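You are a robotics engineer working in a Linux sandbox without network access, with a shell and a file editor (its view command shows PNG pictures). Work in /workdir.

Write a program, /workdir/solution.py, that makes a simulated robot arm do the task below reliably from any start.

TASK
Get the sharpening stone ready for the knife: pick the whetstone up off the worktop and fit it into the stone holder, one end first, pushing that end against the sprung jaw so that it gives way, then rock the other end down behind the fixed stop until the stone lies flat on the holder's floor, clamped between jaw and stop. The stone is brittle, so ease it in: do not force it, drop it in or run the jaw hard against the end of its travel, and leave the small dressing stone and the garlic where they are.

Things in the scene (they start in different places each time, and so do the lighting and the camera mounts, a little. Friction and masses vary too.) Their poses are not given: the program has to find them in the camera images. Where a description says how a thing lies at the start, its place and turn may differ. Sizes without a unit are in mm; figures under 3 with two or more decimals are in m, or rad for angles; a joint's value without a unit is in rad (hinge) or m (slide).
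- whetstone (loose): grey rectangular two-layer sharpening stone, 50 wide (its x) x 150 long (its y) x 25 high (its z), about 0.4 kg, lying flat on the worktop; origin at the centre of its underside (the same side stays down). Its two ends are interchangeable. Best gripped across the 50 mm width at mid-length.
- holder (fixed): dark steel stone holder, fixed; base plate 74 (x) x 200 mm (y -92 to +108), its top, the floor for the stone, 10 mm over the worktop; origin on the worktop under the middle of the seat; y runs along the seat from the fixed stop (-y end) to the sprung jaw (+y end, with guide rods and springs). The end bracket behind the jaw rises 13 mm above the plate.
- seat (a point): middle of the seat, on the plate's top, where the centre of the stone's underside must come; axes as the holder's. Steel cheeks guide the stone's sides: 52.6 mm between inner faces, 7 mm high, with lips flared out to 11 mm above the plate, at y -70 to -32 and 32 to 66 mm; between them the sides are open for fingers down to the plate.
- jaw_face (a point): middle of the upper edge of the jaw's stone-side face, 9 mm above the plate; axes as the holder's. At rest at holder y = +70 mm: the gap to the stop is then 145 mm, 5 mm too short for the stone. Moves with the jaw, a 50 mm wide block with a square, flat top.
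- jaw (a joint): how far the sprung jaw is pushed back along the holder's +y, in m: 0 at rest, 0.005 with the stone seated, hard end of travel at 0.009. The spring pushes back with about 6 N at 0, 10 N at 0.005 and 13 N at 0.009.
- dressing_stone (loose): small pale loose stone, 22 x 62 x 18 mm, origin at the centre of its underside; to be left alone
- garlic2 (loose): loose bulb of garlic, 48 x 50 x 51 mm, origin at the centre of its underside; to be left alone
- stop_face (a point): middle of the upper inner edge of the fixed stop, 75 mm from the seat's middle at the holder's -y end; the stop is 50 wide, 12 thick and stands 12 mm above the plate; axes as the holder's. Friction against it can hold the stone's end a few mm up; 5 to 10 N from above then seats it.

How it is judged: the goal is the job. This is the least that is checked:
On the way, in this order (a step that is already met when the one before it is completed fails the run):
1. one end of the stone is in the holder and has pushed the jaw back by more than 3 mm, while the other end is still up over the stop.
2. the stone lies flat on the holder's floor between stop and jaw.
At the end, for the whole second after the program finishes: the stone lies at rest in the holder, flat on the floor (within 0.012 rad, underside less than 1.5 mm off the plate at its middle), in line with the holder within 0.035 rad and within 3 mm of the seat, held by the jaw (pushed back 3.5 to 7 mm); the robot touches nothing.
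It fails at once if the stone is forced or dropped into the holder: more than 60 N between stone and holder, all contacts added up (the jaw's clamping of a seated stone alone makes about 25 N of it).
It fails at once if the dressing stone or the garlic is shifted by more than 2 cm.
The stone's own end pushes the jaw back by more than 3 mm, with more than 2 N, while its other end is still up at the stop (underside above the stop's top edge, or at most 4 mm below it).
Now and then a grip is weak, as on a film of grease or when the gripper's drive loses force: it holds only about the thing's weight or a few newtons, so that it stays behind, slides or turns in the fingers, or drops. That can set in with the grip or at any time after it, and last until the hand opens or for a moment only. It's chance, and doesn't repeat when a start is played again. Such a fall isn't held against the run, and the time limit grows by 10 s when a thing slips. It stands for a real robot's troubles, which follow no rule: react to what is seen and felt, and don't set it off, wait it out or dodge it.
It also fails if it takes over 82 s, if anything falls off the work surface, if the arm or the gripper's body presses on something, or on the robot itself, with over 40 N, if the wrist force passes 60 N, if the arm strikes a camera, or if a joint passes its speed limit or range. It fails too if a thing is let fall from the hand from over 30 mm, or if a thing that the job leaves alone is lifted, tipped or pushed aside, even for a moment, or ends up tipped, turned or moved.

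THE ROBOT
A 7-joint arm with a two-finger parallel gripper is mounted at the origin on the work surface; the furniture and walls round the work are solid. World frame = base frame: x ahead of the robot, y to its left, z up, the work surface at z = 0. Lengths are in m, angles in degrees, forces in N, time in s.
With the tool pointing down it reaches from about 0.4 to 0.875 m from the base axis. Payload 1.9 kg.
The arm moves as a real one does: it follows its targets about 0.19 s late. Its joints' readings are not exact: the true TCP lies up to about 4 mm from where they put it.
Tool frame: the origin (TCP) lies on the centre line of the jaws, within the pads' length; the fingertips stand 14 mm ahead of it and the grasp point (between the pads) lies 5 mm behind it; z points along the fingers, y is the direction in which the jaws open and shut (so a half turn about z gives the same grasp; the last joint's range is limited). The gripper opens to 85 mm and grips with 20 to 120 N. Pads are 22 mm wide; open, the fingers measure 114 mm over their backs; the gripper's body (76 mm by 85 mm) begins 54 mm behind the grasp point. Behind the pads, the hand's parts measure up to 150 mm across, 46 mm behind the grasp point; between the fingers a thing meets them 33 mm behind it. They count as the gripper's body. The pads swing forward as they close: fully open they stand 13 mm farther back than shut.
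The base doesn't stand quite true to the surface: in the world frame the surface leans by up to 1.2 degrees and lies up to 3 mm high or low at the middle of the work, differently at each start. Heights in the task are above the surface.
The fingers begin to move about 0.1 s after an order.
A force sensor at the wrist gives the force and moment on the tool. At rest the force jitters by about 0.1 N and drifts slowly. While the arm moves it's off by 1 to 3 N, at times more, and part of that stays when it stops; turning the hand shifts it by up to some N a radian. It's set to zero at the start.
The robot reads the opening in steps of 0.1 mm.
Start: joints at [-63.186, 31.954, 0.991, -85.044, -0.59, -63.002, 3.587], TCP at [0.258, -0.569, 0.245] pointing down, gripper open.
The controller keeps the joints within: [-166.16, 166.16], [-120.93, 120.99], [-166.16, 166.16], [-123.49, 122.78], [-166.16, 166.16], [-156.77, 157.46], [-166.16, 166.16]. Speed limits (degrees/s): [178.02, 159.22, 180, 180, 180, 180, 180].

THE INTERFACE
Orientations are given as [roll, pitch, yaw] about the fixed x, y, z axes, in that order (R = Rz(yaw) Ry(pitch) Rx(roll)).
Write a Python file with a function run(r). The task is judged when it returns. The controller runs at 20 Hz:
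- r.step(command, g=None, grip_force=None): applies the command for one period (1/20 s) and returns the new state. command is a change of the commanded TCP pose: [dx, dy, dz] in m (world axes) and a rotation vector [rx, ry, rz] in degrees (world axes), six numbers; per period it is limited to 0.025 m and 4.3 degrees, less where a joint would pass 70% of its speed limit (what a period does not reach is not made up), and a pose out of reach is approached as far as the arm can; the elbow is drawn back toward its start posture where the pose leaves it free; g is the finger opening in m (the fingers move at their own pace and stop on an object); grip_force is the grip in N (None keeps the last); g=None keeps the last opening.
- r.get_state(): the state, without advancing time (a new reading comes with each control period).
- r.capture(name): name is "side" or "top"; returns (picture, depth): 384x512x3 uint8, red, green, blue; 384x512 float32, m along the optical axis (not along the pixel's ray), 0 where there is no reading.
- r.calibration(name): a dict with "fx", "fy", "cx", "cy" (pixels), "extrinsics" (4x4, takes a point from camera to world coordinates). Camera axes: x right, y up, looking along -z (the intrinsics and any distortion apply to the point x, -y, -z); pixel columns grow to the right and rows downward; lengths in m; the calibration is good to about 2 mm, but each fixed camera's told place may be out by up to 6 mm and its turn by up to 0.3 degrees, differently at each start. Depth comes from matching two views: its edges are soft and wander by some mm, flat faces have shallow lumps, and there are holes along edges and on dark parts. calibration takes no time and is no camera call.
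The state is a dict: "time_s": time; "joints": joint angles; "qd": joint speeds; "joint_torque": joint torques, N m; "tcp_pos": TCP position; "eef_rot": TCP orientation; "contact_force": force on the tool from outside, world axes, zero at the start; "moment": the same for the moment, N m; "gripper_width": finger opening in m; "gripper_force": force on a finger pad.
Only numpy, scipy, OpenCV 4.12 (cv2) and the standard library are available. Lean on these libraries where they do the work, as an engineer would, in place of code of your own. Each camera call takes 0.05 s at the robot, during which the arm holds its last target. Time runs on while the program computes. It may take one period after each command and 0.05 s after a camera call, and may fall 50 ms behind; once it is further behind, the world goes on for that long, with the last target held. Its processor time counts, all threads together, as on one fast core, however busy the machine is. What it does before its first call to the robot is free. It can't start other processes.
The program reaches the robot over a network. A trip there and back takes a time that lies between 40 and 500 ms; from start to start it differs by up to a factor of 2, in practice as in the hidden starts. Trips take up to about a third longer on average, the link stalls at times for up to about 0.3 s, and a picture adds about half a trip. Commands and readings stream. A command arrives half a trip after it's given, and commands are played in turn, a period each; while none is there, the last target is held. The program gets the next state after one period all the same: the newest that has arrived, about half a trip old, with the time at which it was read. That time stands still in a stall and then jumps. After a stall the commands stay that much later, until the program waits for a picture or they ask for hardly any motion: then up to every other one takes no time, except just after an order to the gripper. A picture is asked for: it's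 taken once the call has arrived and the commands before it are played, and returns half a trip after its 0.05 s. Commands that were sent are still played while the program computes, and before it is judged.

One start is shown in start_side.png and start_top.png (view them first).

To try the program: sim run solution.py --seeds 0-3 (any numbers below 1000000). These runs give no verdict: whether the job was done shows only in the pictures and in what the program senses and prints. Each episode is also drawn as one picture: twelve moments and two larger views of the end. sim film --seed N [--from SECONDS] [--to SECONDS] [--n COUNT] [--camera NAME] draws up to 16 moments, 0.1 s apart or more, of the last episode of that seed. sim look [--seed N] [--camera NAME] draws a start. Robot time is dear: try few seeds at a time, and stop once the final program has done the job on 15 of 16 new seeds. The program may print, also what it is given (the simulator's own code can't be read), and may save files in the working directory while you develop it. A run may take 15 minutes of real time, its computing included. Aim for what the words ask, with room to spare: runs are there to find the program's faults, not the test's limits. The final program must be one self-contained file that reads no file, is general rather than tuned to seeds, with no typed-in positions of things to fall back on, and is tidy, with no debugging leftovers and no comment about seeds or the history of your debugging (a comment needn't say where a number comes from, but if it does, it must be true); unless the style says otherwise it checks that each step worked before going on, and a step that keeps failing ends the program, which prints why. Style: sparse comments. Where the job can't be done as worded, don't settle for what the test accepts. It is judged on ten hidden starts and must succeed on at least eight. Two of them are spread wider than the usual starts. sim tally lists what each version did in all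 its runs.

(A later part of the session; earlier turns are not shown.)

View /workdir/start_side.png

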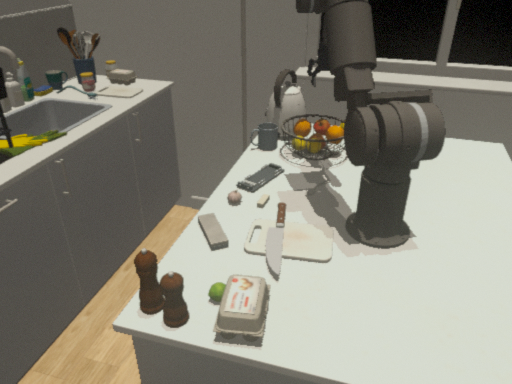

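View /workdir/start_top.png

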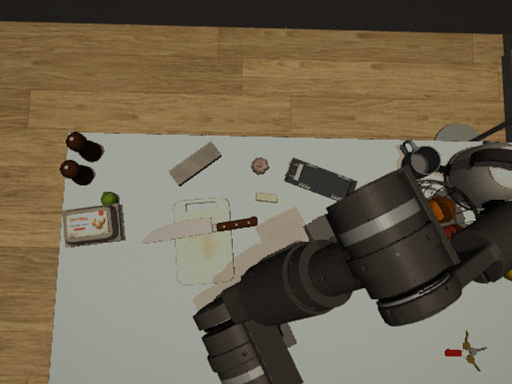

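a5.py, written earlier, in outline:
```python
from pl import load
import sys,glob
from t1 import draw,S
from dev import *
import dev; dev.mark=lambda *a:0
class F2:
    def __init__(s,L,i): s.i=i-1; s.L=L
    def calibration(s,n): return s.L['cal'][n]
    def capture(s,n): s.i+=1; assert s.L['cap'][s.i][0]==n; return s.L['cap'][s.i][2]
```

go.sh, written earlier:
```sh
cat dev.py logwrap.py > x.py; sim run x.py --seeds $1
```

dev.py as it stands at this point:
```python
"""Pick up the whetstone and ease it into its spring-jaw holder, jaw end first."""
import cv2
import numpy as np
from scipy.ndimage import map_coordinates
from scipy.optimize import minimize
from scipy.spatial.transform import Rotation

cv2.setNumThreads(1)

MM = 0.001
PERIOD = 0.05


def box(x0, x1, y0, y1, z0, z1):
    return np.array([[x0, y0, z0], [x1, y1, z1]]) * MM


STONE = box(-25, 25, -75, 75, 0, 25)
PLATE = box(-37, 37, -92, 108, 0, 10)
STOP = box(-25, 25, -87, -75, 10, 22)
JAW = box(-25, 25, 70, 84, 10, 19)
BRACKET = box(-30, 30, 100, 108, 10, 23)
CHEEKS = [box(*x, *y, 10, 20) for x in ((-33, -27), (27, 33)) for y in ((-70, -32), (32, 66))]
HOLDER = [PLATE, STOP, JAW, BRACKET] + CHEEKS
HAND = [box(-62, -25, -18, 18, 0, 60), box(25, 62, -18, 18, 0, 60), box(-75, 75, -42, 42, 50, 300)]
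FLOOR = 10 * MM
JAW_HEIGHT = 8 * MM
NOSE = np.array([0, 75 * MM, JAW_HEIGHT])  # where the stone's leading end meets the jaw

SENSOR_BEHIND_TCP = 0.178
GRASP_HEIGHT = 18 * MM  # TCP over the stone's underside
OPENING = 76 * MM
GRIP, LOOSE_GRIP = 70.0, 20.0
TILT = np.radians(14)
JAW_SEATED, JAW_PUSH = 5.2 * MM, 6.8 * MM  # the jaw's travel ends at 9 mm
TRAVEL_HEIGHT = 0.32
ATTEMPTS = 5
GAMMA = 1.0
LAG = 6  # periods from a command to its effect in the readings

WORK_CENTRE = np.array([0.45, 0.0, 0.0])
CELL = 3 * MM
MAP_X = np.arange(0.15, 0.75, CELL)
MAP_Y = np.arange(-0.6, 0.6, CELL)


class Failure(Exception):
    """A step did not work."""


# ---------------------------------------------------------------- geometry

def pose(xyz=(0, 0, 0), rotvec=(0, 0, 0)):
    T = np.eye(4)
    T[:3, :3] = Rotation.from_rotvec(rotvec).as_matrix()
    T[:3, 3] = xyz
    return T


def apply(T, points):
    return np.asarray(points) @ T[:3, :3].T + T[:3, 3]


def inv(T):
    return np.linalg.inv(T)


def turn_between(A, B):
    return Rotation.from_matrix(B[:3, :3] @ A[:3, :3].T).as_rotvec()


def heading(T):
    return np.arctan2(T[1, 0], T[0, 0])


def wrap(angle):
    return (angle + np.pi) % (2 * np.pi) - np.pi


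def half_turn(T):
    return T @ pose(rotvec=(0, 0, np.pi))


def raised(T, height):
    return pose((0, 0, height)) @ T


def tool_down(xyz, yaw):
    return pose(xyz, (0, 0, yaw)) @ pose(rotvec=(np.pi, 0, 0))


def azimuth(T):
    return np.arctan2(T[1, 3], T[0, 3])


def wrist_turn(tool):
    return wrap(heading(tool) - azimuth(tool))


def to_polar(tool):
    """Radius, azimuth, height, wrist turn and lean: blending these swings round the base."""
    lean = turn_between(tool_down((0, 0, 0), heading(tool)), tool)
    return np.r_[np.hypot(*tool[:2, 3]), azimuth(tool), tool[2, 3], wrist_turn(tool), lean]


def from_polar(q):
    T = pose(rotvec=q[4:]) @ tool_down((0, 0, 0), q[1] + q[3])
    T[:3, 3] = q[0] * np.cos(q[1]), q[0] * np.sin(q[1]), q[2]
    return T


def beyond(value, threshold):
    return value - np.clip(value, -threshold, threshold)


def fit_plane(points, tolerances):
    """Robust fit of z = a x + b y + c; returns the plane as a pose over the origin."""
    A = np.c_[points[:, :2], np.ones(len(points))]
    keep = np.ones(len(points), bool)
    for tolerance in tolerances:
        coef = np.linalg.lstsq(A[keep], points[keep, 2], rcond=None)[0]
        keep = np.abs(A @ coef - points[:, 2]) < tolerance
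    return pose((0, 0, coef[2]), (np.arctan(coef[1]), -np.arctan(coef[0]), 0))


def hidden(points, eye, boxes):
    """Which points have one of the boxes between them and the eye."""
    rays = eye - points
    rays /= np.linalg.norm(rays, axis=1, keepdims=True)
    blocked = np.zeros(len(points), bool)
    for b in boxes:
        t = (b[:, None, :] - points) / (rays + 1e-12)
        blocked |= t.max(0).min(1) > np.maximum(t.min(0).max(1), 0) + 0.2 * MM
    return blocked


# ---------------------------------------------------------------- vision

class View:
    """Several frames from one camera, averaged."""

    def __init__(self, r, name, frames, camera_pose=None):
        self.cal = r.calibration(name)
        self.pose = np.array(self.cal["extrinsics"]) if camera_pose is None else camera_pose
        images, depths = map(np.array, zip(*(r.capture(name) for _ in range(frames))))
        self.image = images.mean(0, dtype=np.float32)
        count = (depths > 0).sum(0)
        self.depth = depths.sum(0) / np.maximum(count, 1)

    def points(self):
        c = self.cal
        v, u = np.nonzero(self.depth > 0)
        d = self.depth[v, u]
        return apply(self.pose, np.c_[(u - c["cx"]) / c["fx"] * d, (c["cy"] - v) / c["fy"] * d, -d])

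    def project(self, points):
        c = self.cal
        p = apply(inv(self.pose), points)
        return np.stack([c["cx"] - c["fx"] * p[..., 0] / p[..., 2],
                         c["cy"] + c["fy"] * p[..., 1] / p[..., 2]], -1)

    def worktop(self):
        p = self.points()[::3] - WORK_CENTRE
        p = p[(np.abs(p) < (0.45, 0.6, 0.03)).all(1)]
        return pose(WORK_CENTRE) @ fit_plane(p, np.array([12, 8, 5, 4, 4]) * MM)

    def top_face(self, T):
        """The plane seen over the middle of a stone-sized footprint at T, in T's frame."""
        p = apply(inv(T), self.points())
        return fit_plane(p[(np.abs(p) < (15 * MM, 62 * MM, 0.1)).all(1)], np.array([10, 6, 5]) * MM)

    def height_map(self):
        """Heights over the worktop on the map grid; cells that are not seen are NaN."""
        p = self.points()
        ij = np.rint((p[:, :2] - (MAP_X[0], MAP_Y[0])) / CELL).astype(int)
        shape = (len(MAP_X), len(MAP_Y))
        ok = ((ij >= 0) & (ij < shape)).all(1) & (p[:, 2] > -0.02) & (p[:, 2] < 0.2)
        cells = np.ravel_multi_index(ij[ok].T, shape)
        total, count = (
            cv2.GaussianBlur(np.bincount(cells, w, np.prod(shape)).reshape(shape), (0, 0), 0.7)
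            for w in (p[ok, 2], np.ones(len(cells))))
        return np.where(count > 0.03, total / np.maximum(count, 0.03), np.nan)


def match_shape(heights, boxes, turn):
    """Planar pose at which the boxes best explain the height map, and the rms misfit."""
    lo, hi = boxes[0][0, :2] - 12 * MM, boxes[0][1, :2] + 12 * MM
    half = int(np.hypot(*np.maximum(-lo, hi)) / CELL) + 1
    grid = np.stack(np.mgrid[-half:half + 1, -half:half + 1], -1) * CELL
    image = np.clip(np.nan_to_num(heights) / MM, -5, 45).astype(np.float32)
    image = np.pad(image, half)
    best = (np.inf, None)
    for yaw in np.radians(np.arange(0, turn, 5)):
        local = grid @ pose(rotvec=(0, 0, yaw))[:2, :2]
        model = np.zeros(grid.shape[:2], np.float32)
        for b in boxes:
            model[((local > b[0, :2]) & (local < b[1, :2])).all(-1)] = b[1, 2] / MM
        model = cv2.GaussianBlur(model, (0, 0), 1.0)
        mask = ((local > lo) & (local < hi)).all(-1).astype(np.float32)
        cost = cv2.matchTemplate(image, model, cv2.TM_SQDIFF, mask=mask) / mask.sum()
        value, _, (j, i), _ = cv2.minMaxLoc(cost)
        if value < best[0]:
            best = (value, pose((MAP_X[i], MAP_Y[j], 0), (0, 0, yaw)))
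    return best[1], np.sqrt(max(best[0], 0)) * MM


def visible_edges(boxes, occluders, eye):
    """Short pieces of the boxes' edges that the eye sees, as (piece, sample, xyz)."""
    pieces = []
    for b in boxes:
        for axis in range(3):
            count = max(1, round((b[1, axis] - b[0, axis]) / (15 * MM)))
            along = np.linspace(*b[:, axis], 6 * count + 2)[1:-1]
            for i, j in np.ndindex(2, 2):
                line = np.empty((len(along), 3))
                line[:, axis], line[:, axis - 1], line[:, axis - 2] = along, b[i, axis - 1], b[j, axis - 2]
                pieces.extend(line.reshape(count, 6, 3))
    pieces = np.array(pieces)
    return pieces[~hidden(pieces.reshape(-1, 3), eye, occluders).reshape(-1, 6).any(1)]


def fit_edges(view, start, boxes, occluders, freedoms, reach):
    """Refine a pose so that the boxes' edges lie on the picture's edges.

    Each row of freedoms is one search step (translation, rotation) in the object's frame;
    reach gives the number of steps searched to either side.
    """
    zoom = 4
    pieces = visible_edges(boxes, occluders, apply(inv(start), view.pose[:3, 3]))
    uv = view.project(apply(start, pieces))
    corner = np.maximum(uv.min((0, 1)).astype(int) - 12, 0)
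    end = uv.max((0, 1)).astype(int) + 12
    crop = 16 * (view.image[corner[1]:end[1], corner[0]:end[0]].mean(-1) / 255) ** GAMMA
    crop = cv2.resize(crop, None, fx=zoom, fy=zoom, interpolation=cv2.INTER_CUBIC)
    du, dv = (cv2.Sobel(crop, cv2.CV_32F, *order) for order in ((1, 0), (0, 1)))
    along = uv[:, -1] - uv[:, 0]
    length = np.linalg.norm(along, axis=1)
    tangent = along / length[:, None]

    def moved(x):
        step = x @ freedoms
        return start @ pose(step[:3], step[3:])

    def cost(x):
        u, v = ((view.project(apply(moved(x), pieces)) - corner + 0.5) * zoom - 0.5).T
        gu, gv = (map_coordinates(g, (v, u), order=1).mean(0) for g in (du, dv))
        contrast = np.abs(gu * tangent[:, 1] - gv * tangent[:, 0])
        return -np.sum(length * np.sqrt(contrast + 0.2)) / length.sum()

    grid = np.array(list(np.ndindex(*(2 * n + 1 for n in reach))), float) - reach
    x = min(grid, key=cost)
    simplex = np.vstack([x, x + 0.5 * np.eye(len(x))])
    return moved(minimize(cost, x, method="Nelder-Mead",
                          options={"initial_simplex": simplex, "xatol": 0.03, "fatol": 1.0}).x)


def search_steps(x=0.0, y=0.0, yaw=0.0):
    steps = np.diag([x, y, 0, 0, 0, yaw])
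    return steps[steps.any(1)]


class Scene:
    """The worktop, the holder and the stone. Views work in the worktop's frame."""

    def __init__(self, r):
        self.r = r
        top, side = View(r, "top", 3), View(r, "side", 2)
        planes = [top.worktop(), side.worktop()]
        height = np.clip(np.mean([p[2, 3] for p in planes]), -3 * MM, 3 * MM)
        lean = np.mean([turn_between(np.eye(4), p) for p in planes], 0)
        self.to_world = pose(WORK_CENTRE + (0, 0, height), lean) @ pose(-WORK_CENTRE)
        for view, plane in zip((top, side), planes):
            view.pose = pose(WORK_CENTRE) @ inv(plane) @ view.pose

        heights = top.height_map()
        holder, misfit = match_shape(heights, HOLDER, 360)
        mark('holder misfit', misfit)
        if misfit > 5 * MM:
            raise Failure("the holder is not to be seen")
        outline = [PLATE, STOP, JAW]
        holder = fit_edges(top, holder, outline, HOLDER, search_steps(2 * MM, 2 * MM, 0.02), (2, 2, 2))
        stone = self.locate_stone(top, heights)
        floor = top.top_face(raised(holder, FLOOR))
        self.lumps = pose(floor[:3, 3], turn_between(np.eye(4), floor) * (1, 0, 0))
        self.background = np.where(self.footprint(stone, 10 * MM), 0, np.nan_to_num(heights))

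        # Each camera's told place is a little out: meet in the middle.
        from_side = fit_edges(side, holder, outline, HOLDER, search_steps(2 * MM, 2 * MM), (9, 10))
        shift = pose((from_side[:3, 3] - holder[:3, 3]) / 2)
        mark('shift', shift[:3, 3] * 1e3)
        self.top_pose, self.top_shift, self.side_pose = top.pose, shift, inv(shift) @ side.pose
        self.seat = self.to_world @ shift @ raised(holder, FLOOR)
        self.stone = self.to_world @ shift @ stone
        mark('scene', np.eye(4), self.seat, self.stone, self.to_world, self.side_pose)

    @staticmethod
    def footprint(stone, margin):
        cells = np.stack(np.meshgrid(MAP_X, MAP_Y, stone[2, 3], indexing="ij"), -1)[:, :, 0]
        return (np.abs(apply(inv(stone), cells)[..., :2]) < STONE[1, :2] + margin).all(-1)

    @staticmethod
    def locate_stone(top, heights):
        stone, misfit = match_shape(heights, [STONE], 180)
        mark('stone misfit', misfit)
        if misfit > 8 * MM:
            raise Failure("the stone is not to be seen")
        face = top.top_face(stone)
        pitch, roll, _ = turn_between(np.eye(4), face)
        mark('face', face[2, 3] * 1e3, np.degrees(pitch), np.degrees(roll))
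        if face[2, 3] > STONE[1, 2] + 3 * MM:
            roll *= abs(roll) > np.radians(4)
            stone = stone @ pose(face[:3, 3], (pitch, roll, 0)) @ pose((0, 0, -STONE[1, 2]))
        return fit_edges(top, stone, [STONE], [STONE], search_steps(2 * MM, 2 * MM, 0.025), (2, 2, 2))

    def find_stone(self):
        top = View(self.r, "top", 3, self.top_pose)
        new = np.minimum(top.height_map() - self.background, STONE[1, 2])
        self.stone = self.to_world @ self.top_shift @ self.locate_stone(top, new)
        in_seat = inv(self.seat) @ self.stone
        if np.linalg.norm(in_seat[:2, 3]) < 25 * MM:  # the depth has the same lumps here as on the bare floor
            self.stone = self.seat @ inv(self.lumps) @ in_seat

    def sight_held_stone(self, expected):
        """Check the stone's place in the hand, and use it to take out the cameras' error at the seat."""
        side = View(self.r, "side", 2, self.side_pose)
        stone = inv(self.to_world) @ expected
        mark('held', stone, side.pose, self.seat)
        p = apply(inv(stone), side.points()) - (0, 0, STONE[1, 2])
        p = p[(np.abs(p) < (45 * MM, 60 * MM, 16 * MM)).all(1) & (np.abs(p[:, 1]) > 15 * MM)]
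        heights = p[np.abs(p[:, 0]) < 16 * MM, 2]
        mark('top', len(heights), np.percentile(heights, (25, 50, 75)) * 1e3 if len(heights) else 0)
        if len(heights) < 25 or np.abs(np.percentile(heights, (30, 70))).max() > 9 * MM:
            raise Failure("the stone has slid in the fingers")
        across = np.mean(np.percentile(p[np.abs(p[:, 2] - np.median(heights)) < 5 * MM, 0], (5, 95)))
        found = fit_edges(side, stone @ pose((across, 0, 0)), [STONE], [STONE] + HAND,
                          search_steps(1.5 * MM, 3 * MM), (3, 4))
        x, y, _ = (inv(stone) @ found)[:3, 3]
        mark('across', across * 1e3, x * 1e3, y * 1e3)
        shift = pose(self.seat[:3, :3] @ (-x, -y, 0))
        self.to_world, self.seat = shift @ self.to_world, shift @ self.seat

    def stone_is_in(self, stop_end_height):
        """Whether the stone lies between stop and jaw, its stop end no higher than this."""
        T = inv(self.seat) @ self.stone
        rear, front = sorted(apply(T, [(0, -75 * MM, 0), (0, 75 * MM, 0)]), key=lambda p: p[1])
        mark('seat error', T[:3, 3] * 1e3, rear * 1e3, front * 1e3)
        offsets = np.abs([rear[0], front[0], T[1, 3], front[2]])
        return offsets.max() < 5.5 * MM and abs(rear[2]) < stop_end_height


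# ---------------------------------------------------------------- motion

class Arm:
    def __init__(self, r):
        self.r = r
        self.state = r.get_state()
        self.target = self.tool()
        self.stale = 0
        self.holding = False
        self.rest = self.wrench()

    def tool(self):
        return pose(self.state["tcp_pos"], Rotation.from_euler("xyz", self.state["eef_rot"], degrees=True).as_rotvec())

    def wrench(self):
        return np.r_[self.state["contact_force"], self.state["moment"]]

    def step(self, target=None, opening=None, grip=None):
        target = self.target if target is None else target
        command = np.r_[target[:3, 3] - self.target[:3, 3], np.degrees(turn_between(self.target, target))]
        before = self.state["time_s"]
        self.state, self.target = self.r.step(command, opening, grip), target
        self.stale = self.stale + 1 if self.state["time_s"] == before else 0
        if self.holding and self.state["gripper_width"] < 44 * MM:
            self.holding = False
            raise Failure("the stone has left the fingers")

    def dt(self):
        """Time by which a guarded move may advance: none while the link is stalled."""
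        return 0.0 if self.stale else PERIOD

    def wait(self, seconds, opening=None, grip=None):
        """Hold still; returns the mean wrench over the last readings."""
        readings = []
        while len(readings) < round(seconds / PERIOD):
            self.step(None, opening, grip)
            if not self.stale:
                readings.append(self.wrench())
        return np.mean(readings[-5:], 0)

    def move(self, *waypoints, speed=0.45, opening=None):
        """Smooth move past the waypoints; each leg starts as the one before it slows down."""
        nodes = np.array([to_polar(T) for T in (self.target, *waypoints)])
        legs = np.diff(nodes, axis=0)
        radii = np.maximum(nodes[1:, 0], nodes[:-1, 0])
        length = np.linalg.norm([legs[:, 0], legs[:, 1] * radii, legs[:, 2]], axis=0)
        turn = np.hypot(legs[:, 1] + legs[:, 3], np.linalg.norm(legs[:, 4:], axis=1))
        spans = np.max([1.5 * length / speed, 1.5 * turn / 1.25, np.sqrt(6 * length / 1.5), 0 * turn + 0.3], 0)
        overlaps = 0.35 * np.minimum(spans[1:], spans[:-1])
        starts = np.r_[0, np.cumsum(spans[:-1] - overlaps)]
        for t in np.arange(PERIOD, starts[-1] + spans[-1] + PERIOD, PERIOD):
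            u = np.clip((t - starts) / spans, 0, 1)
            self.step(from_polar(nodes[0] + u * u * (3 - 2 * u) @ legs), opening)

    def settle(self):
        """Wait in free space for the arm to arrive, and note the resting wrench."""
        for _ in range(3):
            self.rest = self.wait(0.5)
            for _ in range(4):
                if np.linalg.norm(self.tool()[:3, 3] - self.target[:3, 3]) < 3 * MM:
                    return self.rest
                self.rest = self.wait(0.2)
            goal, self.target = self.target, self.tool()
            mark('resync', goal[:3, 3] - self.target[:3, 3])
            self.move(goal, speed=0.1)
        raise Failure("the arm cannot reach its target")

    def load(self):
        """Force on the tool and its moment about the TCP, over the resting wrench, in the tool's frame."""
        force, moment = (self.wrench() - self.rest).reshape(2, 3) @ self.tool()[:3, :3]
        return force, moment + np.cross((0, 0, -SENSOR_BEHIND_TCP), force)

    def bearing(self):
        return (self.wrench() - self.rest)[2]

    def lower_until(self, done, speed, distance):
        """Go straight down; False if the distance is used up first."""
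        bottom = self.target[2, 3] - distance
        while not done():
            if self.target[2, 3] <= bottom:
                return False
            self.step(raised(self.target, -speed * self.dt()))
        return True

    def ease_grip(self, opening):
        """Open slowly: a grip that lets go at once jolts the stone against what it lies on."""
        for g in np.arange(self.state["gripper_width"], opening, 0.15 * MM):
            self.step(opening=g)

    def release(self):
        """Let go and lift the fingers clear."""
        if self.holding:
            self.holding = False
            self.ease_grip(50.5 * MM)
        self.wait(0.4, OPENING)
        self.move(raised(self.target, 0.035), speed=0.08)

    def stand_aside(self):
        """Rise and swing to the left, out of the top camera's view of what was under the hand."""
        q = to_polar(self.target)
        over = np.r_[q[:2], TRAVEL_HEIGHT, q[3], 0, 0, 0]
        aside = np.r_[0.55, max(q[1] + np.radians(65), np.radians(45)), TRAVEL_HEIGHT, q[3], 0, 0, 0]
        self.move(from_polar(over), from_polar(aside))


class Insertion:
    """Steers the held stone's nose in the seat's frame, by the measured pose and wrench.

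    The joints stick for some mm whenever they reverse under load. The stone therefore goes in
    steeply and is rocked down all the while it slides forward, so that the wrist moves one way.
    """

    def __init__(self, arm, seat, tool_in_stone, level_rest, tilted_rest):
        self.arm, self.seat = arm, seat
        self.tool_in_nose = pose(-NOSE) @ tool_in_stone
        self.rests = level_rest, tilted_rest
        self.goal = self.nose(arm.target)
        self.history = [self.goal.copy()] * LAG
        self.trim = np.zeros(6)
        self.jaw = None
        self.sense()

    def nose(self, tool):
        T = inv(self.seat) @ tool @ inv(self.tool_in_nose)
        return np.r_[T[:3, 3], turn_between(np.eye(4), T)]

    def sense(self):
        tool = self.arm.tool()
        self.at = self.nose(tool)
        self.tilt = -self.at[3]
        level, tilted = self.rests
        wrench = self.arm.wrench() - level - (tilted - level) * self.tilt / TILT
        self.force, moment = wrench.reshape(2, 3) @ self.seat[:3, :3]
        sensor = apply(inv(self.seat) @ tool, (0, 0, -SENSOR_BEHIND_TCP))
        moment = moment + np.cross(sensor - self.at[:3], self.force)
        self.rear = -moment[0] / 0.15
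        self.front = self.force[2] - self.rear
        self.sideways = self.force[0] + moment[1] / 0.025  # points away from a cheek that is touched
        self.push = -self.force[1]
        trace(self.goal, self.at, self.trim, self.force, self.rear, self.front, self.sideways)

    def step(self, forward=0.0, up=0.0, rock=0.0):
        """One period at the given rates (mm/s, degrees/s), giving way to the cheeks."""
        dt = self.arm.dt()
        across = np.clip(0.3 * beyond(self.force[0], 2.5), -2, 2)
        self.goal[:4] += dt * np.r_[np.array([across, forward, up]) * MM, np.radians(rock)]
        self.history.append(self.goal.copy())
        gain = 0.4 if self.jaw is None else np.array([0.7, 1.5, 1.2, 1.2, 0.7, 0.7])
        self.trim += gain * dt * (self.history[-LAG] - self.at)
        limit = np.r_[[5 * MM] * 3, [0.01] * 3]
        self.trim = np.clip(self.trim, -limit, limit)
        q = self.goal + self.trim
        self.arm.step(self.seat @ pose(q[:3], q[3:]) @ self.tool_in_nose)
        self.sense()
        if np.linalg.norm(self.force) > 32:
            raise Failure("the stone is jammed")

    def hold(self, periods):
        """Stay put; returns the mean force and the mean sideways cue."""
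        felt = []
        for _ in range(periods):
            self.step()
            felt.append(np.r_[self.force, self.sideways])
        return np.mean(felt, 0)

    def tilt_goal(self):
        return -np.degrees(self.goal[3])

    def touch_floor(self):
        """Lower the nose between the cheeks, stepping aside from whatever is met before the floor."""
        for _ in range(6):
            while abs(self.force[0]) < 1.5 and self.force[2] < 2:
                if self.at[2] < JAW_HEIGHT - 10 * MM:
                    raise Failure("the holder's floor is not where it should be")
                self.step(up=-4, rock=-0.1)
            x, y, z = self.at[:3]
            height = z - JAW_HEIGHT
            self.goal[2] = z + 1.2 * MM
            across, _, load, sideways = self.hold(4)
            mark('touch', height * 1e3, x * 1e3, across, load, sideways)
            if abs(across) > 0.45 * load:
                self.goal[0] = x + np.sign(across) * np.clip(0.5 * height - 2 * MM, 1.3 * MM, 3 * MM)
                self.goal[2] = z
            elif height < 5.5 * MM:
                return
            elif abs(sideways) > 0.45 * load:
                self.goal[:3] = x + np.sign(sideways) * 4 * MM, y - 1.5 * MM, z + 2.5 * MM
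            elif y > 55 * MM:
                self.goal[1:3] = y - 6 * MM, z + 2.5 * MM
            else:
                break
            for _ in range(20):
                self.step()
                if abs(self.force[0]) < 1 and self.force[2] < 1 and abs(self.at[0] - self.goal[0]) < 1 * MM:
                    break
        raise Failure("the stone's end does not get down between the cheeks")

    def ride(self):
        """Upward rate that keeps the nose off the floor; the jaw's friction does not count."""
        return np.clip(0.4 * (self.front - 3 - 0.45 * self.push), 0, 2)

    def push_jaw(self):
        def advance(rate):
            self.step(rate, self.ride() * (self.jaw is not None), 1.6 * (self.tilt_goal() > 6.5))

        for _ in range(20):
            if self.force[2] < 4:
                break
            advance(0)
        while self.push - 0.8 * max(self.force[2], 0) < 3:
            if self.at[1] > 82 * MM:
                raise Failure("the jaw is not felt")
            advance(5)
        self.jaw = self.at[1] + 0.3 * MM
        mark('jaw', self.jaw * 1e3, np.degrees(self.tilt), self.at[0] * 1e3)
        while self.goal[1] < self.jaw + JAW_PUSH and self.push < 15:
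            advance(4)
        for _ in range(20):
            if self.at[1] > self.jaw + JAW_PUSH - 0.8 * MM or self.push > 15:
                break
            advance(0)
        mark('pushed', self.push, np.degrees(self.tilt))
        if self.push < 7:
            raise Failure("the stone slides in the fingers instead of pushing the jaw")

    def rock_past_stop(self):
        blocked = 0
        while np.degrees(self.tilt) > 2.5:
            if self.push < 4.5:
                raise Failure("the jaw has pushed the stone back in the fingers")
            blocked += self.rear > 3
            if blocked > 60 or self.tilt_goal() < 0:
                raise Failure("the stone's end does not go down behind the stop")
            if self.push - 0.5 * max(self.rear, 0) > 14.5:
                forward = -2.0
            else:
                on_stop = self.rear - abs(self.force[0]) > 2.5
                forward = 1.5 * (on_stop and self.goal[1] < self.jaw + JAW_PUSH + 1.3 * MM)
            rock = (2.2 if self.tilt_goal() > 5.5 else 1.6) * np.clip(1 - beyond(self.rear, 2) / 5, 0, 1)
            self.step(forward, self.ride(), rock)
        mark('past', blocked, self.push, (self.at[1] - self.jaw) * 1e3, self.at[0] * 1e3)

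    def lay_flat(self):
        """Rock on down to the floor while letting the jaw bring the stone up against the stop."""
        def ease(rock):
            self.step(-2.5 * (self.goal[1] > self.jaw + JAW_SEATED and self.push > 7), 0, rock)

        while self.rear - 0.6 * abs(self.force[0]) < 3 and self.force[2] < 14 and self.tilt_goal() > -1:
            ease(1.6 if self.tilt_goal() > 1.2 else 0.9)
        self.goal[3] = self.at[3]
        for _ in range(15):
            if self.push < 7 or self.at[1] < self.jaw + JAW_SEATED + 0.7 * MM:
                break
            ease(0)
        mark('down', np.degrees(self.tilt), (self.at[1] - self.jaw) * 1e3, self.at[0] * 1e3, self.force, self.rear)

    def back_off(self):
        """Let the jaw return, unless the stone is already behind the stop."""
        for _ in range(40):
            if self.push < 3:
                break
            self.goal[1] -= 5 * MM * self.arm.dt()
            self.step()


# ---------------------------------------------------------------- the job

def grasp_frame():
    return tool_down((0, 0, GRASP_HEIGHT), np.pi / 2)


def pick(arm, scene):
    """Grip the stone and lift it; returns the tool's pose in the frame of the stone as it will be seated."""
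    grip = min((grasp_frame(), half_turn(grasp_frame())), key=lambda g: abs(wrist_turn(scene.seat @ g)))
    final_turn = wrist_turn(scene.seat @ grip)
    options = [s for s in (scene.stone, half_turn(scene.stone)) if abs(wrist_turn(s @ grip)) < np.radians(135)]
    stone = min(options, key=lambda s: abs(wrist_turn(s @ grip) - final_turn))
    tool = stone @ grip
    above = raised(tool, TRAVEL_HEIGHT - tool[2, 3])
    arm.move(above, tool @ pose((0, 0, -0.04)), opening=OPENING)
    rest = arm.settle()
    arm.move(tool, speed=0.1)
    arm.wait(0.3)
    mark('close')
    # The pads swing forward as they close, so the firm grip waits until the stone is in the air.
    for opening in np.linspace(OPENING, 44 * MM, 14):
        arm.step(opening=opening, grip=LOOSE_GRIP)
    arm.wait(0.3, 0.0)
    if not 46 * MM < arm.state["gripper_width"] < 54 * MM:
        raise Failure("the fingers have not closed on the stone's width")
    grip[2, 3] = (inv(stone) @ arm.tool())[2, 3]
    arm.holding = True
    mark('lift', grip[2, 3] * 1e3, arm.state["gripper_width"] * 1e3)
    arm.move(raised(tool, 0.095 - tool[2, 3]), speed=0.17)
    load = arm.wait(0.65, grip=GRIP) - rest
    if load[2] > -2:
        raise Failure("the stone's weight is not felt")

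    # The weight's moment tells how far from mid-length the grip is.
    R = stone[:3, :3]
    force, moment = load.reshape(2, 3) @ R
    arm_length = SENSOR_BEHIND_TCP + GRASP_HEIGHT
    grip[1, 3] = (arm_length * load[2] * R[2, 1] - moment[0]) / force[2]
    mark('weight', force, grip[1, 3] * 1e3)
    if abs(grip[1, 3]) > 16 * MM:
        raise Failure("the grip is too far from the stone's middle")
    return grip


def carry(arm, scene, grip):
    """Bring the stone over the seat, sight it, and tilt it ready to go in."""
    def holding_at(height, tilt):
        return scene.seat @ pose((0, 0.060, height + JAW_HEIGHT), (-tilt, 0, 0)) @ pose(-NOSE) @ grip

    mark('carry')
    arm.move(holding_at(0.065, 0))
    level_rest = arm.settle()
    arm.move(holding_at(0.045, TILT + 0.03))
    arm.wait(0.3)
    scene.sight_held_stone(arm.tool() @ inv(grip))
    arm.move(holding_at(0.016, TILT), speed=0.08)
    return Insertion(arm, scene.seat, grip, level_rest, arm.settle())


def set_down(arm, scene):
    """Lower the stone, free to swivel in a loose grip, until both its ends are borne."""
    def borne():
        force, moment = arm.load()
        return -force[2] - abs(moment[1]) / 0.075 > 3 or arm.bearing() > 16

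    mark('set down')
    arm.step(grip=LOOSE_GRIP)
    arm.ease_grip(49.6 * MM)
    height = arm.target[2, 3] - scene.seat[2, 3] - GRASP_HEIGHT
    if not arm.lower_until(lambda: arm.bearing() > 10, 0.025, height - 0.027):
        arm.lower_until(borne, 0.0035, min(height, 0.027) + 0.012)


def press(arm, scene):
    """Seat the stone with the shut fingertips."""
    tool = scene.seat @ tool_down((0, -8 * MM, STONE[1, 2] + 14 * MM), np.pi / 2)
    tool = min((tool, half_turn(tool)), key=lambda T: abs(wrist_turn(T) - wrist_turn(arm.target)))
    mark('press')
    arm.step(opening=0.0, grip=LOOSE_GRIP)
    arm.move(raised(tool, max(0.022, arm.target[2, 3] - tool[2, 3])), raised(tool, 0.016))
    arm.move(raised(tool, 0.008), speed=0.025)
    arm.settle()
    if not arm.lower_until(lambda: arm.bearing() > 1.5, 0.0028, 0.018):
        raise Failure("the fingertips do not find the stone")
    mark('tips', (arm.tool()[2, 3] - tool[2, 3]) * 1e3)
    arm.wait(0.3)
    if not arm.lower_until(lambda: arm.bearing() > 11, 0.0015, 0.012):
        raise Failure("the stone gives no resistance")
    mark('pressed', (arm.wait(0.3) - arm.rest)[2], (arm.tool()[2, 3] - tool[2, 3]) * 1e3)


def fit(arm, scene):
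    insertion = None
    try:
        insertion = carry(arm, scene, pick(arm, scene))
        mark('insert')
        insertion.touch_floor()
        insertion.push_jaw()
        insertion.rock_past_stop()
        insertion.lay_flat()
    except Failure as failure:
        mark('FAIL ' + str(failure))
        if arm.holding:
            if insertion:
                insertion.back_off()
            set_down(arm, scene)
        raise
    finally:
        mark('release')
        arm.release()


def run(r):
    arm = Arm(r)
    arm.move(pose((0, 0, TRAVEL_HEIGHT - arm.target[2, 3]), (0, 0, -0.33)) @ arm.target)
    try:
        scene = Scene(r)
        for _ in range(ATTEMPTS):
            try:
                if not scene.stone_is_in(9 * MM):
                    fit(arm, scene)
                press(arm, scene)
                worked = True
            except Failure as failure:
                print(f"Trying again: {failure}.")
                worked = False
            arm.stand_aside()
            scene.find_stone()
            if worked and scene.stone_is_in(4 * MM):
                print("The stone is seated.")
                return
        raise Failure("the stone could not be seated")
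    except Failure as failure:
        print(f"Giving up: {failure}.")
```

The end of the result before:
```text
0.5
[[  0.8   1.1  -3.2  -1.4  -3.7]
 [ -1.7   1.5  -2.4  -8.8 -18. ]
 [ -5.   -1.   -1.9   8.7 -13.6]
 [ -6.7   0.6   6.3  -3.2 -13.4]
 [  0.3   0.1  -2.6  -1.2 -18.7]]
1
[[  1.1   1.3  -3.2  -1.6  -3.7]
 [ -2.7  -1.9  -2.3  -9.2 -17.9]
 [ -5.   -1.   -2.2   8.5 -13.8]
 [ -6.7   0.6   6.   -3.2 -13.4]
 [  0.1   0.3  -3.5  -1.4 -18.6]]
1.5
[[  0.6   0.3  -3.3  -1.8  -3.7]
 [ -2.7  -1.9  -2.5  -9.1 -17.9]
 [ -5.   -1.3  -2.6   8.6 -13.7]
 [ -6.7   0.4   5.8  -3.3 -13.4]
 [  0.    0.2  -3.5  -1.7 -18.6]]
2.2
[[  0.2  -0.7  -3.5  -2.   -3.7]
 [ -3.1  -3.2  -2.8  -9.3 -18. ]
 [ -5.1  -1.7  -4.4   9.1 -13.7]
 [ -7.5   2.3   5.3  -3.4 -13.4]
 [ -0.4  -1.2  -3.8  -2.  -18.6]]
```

```bash
cd /workdir; cat > a7.py <<'E'
from a5 import *
def dr(view,Ts,boxes,occ,Z=14,w=64,h=44):
    c=view.project(Ts[0][:3,3]).astype(int); o=np.maximum(c-[w//2,h//2],0)
    im=view.image[o[1]:o[1]+h,o[0]:o[0]+w,::-1].astype('u1'); im=cv2.resize(im,None,fx=Z,fy=Z,interpolation=cv2.INTER_CUBIC)
    for T,col in zip(Ts,[(0,0,255),(0,255,0),(255,0,0)]):
        p=visible_edges(boxes,occ,apply(inv(T),view.pose[:3,3]))
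        for q in (view.project(apply(T,p)).reshape(-1,2)-o+.5)*Z-.5: cv2.circle(im,tuple(np.rint(q).astype(int)),1,col,-1)
    return im
if __name__=='__main__':
  rows=[]
  for f,tx in [('179860',-8),('216350',-2.1),('172881',-2.8)]:
    L,A=load(f'd/log_{f}.pkl'); sc=Scene(F2(L,0)); Hh=inv(sc.to_world)@raised(sc.seat,-FLOOR)
    v0=View(F2(L,3),'side',2,sc.side_pose); m=[x for x in L['mark'] if x[2]=='scene'][0][3]
    x=[x for x in L['mark'] if x[2]=='held'][0]; v=View(F2(L,x[1]-2),'side',2,sc.side_pose); T=inv(sc.to_world)@m[3]@x[3][0]
    old=sc.seat.copy(); sc.r=F2(L,x[1]-2); sc.sight_held_stone(m[3]@x[3][0]); d=(inv(old)@sc.seat)[:3,3]; print(d)
    rows.append(np.hstack([dr(v0,[Hh],[PLATE,STOP,JAW],HOLDER),dr(v,[T@pose(-d),T@pose((-tx*MM,-d[1],0))],[STONE],[STONE]+HAND)]))
  cv2.imwrite('m.png',np.vstack(rows))
E
python3 a7.py
```

View /workdir/m.png

```text
[-0.00216232 -0.0074198   0.        ]
[ 0.00614116 -0.00323218  0.        ]
[-2.04900094e-03  8.60933876e-03  4.33680869e-19]
```

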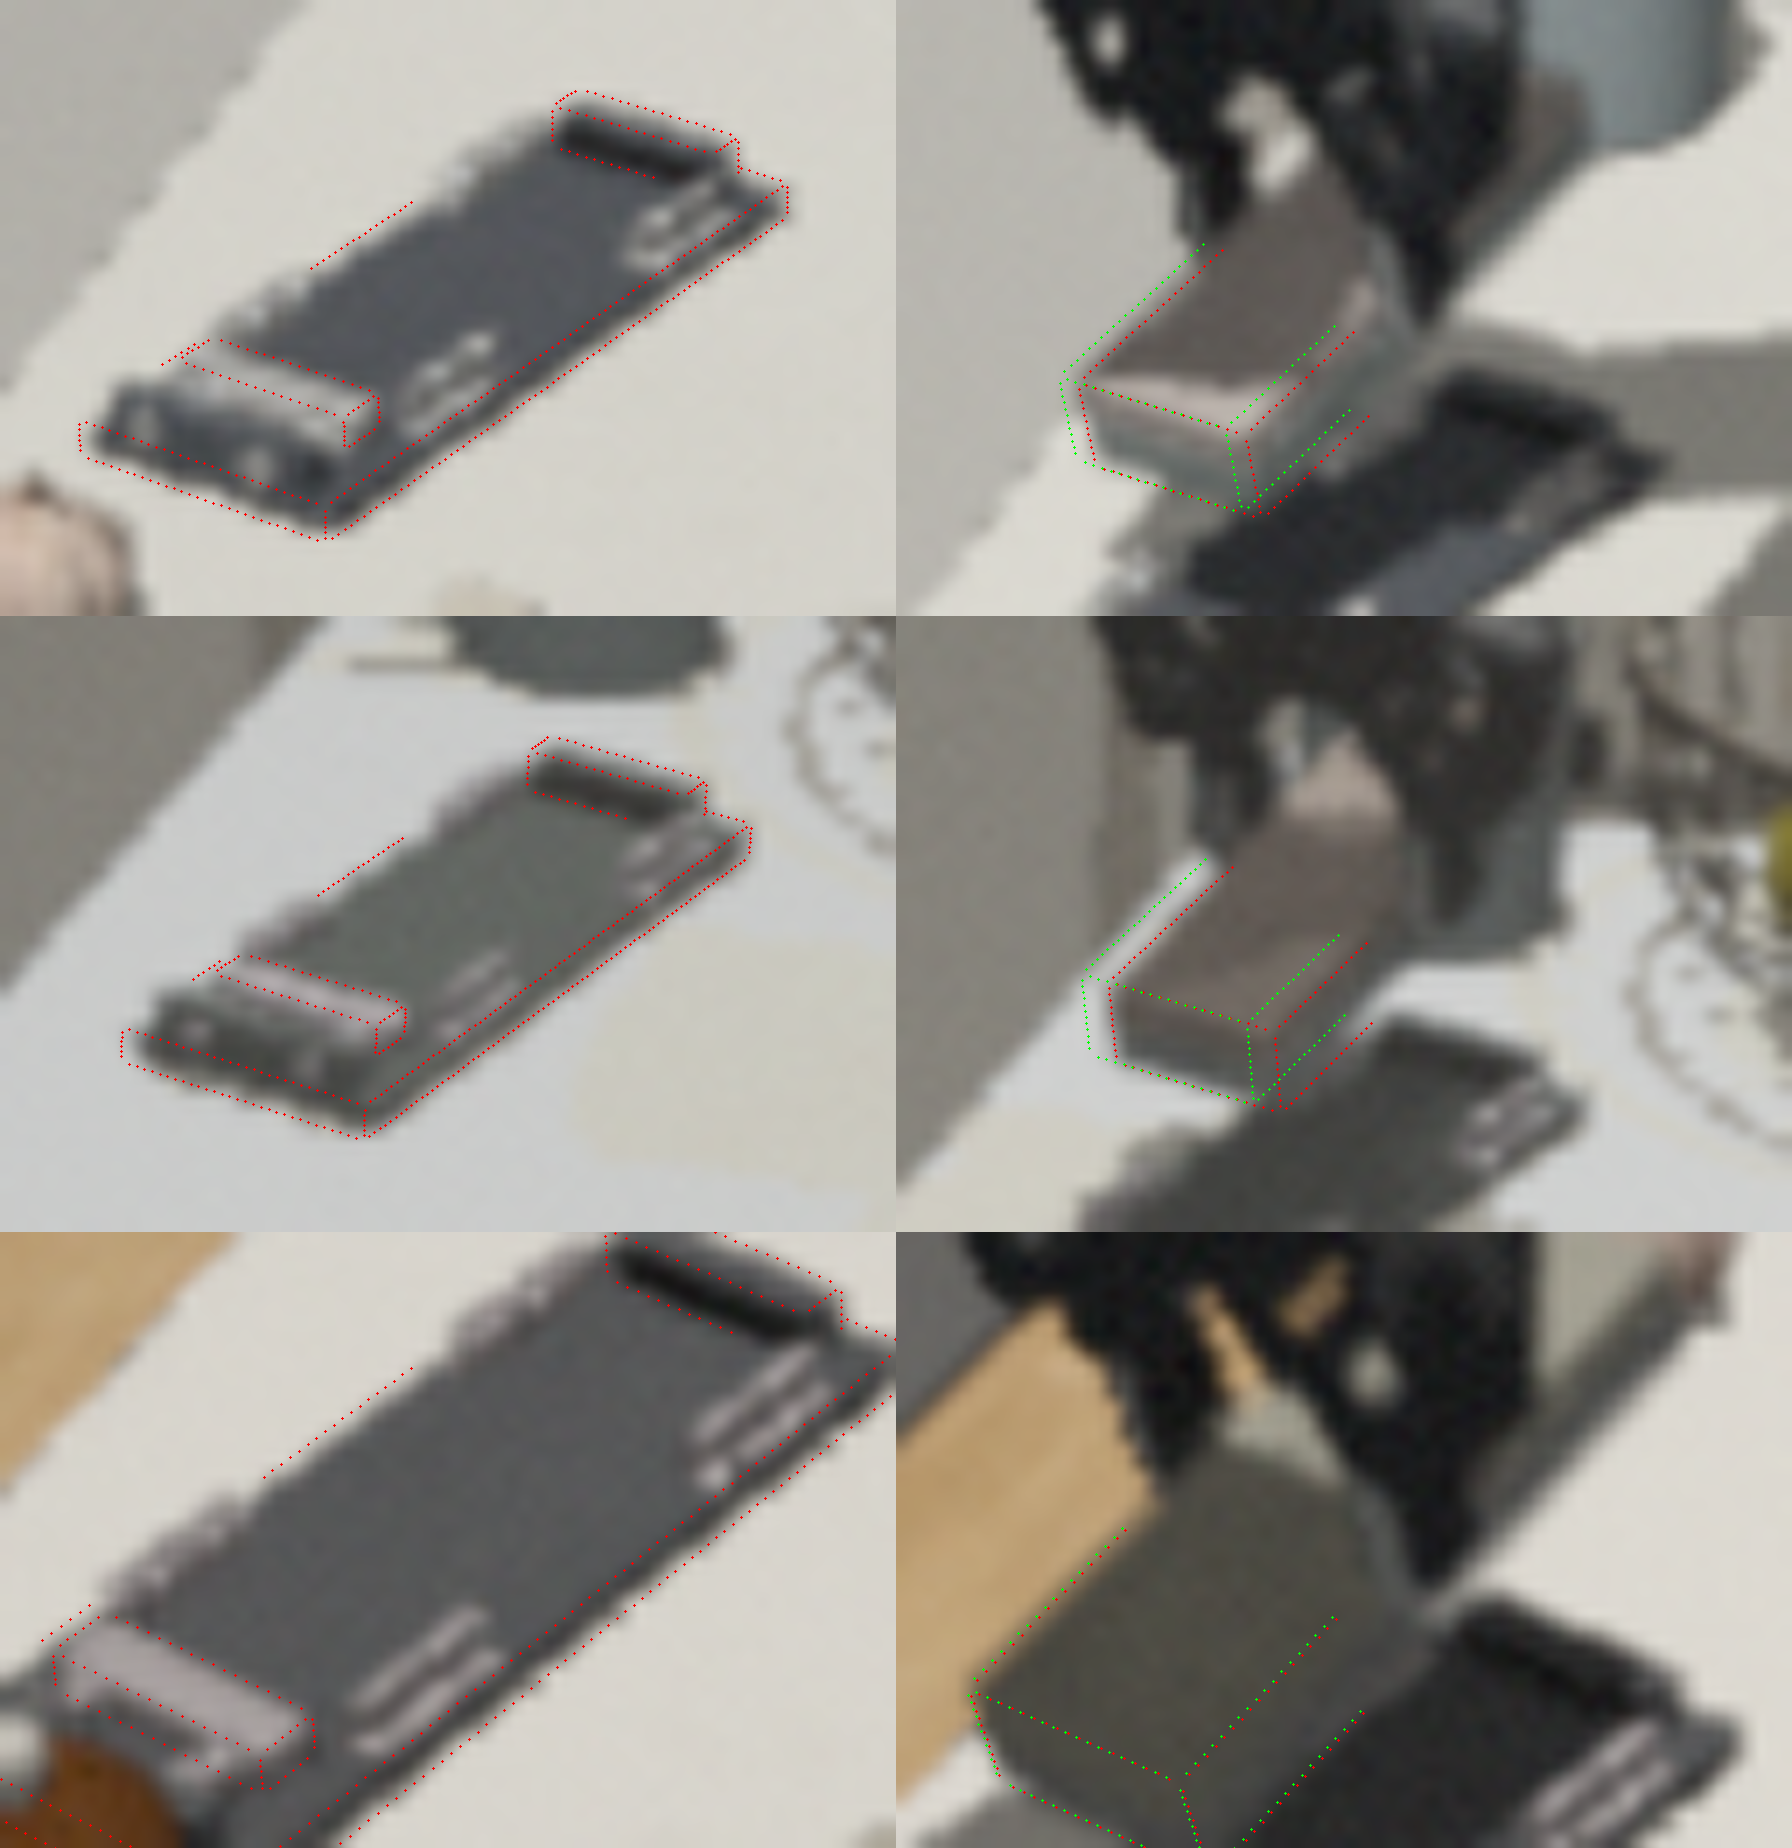

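```bash
cd /workdir; python3 - <<'E'
s=open('dev.py').read()
def rep(a,b):
    global s
    assert a in s,a
    s=s.replace(a,b)
rep('''        found = fit_edges(side, stone @ pose((across, 0, 0)), [STONE], [STONE] + HAND,
                          search_steps(1.5 * MM, 3 * MM), (3, 4))
        x, y, _ = (inv(stone) @ found)[:3, 3]
''','''        steps = search_steps(1.5 * MM, 3 * MM)
        steps[:, :3] = steps[:, :3] @ (inv(expected) @ self.seat)[:3, :3].T
        found = fit_edges(side, stone @ pose((across, 0, 0)), [STONE], [STONE] + HAND, steps, (4, 5))
        x, y, _ = (found - stone)[:3, 3] @ self.seat[:3, :3]
''')
open('dev.py','w').write(s)
E
sh go.sh 2-5
```

```text
seed 2: ran (47.56 s, 1.3 s of it while the program computed)
  peaks (forces smoothed over 0.04 s; joint_speed as a share of its limit): {'wrist_N': 14.92, 'joint_speed': 0.42}
  printed:
    0.9 holder misfit 0.0021
    0.9 stone misfit 0.0026
    0.9 face 26.11 -0.16 0.22
    0.9 shift [2.61 3.69 0.  ]
    0.9 seat error [-123.41  338.43  -10.  ] [-124.53  263.44  -10.  ] [-122.28  413.42  -10.  ]
    9.1 close
    10.1 lift 19.15 49.59
    11.5 weight [-0.09  0.07 -4.73] 11.46
    11.5 carry
    13.9 top 88 [-2.52 -1.46 -0.02]
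    13.9 across 3.59 -2.2 17.7
    15.5 insert
    17.0 touch 12.5 -0.0264 -0.12 4.21 -3.47
    18.7 touch 12.55 -3.87 0.51 5.48 -5.44
    21.1 touch 8.92 -8.14 -2.83 2.44 -4.86
    23.7 touch 1.53 -10.84 0.05 5.32 3.35
    29.9 jaw 81.92 6.15 -10.48
    31.2 pushed 11.56 6.38
    33.9 past 6 11.25 6.95 -11.34
    34.6 down 2.12 7.44 -11.04 [ -1.19 -13.4   -0.18] 1.34
    34.6 release
    36.5 press
    41.6 tips 0.6
    42.2 pressed 12.59 0.32
    45.2 stone misfit 0.0028
    45.2 face 35.76 1.11 1.03
    45.2 seat error [0.09 1.46 0.61] [  0.08 -73.53  -0.34] [ 0.1  76.46  1.57]
    The stone is seated.
    log d/log_179860.pkl
seed 3: ran (48.18 s, 1.28 s of it while the program computed)
  peaks (forces smoothed over 0.04 s; joint_speed as a share of its limit): {'wrist_N': 15.46, 'joint_speed': 0.32}
  printed:
    0.9 holder misfit 0.0021
    0.9 stone misfit 0.0024
    0.9 face 24.56 0.08 -2.44
    0.9 shift [1.46 1.68 0.  ]
    0.9 seat error [  39.14 -507.53  -10.  ] [ 108.99 -534.83  -10.  ] [ -30.72 -480.23  -10.  ]
    7.1 close
    8.1 lift 19.0 49.44
    9.4 weight [ 0.04 -0.11 -4.42] 8.91
    9.4 carry
    12.9 top 176 [-3.39 -2.5  -1.52]
    12.9 across 0.81 1.41 -0.89
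    14.4 insert
    17.1 touch 8.89 -0.0428 -2.12 0.45 -2.18
    19.2 touch 7.92 -2.91 3.58 0.76 1.92
    21.3 touch 7.85 -0.09 -1.56 0.07 -0.86
    23.9 touch 3.01 -2.61 -0.38 5.05 -2.69
    26.8 jaw 69.42 10.39 -2.05
    28.3 pushed 11.81 7.98
    31.3 past 0 12.94 6.8 -2.26
    34.4 down -0.83 4.92 -2.31 [ -2.39 -11.47   1.14] 1.02
    34.4 release
    36.4 press
    42.6 tips -2.99
    43.2 pressed 14.98 -3.19
    46.0 stone misfit 0.0025
    46.0 face 35.94 -0.9 -0.25
    46.0 seat error [-1.03  0.55  0.22] [ -0.68 -74.45   0.51] [-1.380e+00  7.555e+01 -7.000e-02]
    The stone is seated.
    log d/log_172881.pkl
seed 4: ran (56.78 s, 1.61 s of it while the program computed)
  peaks (forces smoothed over 0.04 s; joint_speed as a share of its limit): {'wrist_N': 17.99, 'joint_speed': 0.34}
  printed:
    0.9 holder misfit 0.0024
    0.9 stone misfit 0.003
    0.9 face 25.26 -0.039 -2.22
    0.9 shift [ 5.76 -2.29  0.  ]
    0.9 seat error [-115.12  580.91  -10.  ] [-172.28  532.36  -10.  ] [-57.95 629.47 -10.  ]
    9.5 close
    10.5 lift 19.11 49.59
    11.2 FAIL the stone has left the fingers
    11.2 release
    Trying again: the stone has left the fingers.
    15.0 stone misfit 0.0027
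    15.0 face 24.82 -0.0164 -3.36
    15.0 seat error [-115.07  575.56  -10.  ] [-172.98  527.91  -10.  ] [-57.15 623.22 -10.  ]
    20.2 close
    21.2 lift 18.04 49.59
    22.6 weight [-0.04 -0.18 -4.66] -1.24
    22.6 carry
    26.5 top 74 [-2.47 -1.4  -0.11]
    26.5 across -3.94 -2.67 2.27
    28.0 insert
    29.8 touch 11.68 0.25 -0.79 5.19 -6.58
    33.8 touch 0.7 -3.83 -0.29 4.18 3.21
    37.7 jaw 71.65 9.2 -3.66
    39.3 pushed 11.25 6.72
    42.0 past 5 11.0 7.41 -5.48
    44.9 down -0.74 5.66 -4.59 [-5.72 -1.34  6.67] 7.1
    44.9 release
    46.7 press
    50.2 tips 4.74
    51.5 pressed 15.29 3.81
    54.7 stone misfit 0.0024
    54.7 face 33.99 -0.61 -0.09
    54.7 seat error [ 1.76 -0.03  0.49] [  1.87 -75.03   1.16] [ 1.65 74.97 -0.18]
    The stone is seated.
    log d/log_216350.pkl
seed 5: ran (43.46 s, 1.29 s of it while the program computed)
  peaks (forces smoothed over 0.04 s; joint_speed as a share of its limit): {'wrist_N': 17.59, 'joint_speed': 0.29}
  printed:
    0.9 holder misfit 0.0024
    0.9 stone misfit 0.0034
    0.9 face 24.66 -0.76 3.45
    0.9 shift [0.97 0.3  0.  ]
    0.9 seat error [ 136.51 -463.9   -10.  ] [  88.86 -521.82  -10.  ] [ 184.17 -405.99  -10.  ]
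    7.9 close
    8.9 lift 19.04 49.59
    10.3 weight [ 0.14 -0.01 -4.09] 3.99
    10.3 carry
    13.2 top 155 [-2.24 -1.42 -0.38]
    13.2 across -2.63 0.72 5.11
    14.7 insert
    17.8 touch 5.99 -0.16 -1.28 -0.022 -1.1
    20.2 touch 0.21 -1.37 -0.75 6.03 -2.28
    23.2 jaw 69.58 10.2 -1.22
    24.7 pushed 12.08 7.79
    27.7 past 0 12.07 6.86 -1.46
    30.8 down -0.8 5.03 -1.5 [ -2.16 -10.09   2.52] 2.77
    30.8 release
    32.6 press
    37.4 tips 0.92
    38.5 pressed 15.63 0.52
    41.3 stone misfit 0.0022
    41.3 face 35.49 -0.62 -1.61
    41.3 seat error [ 0.08 -1.25  0.07] [  0.42 -76.25   0.4 ] [-0.26 73.75 -0.26]
    The stone is seated.
    log d/log_175529.pkl
seed 2 drawn, picture: /workdir/pics/film_13_2.png
seed 3 drawn, picture: /workdir/pics/film_13_3.png
seed 4 drawn, picture: /workdir/pics/film_13_4.png
seed 5 drawn, picture: /workdir/pics/film_13_5.png
4 run
```

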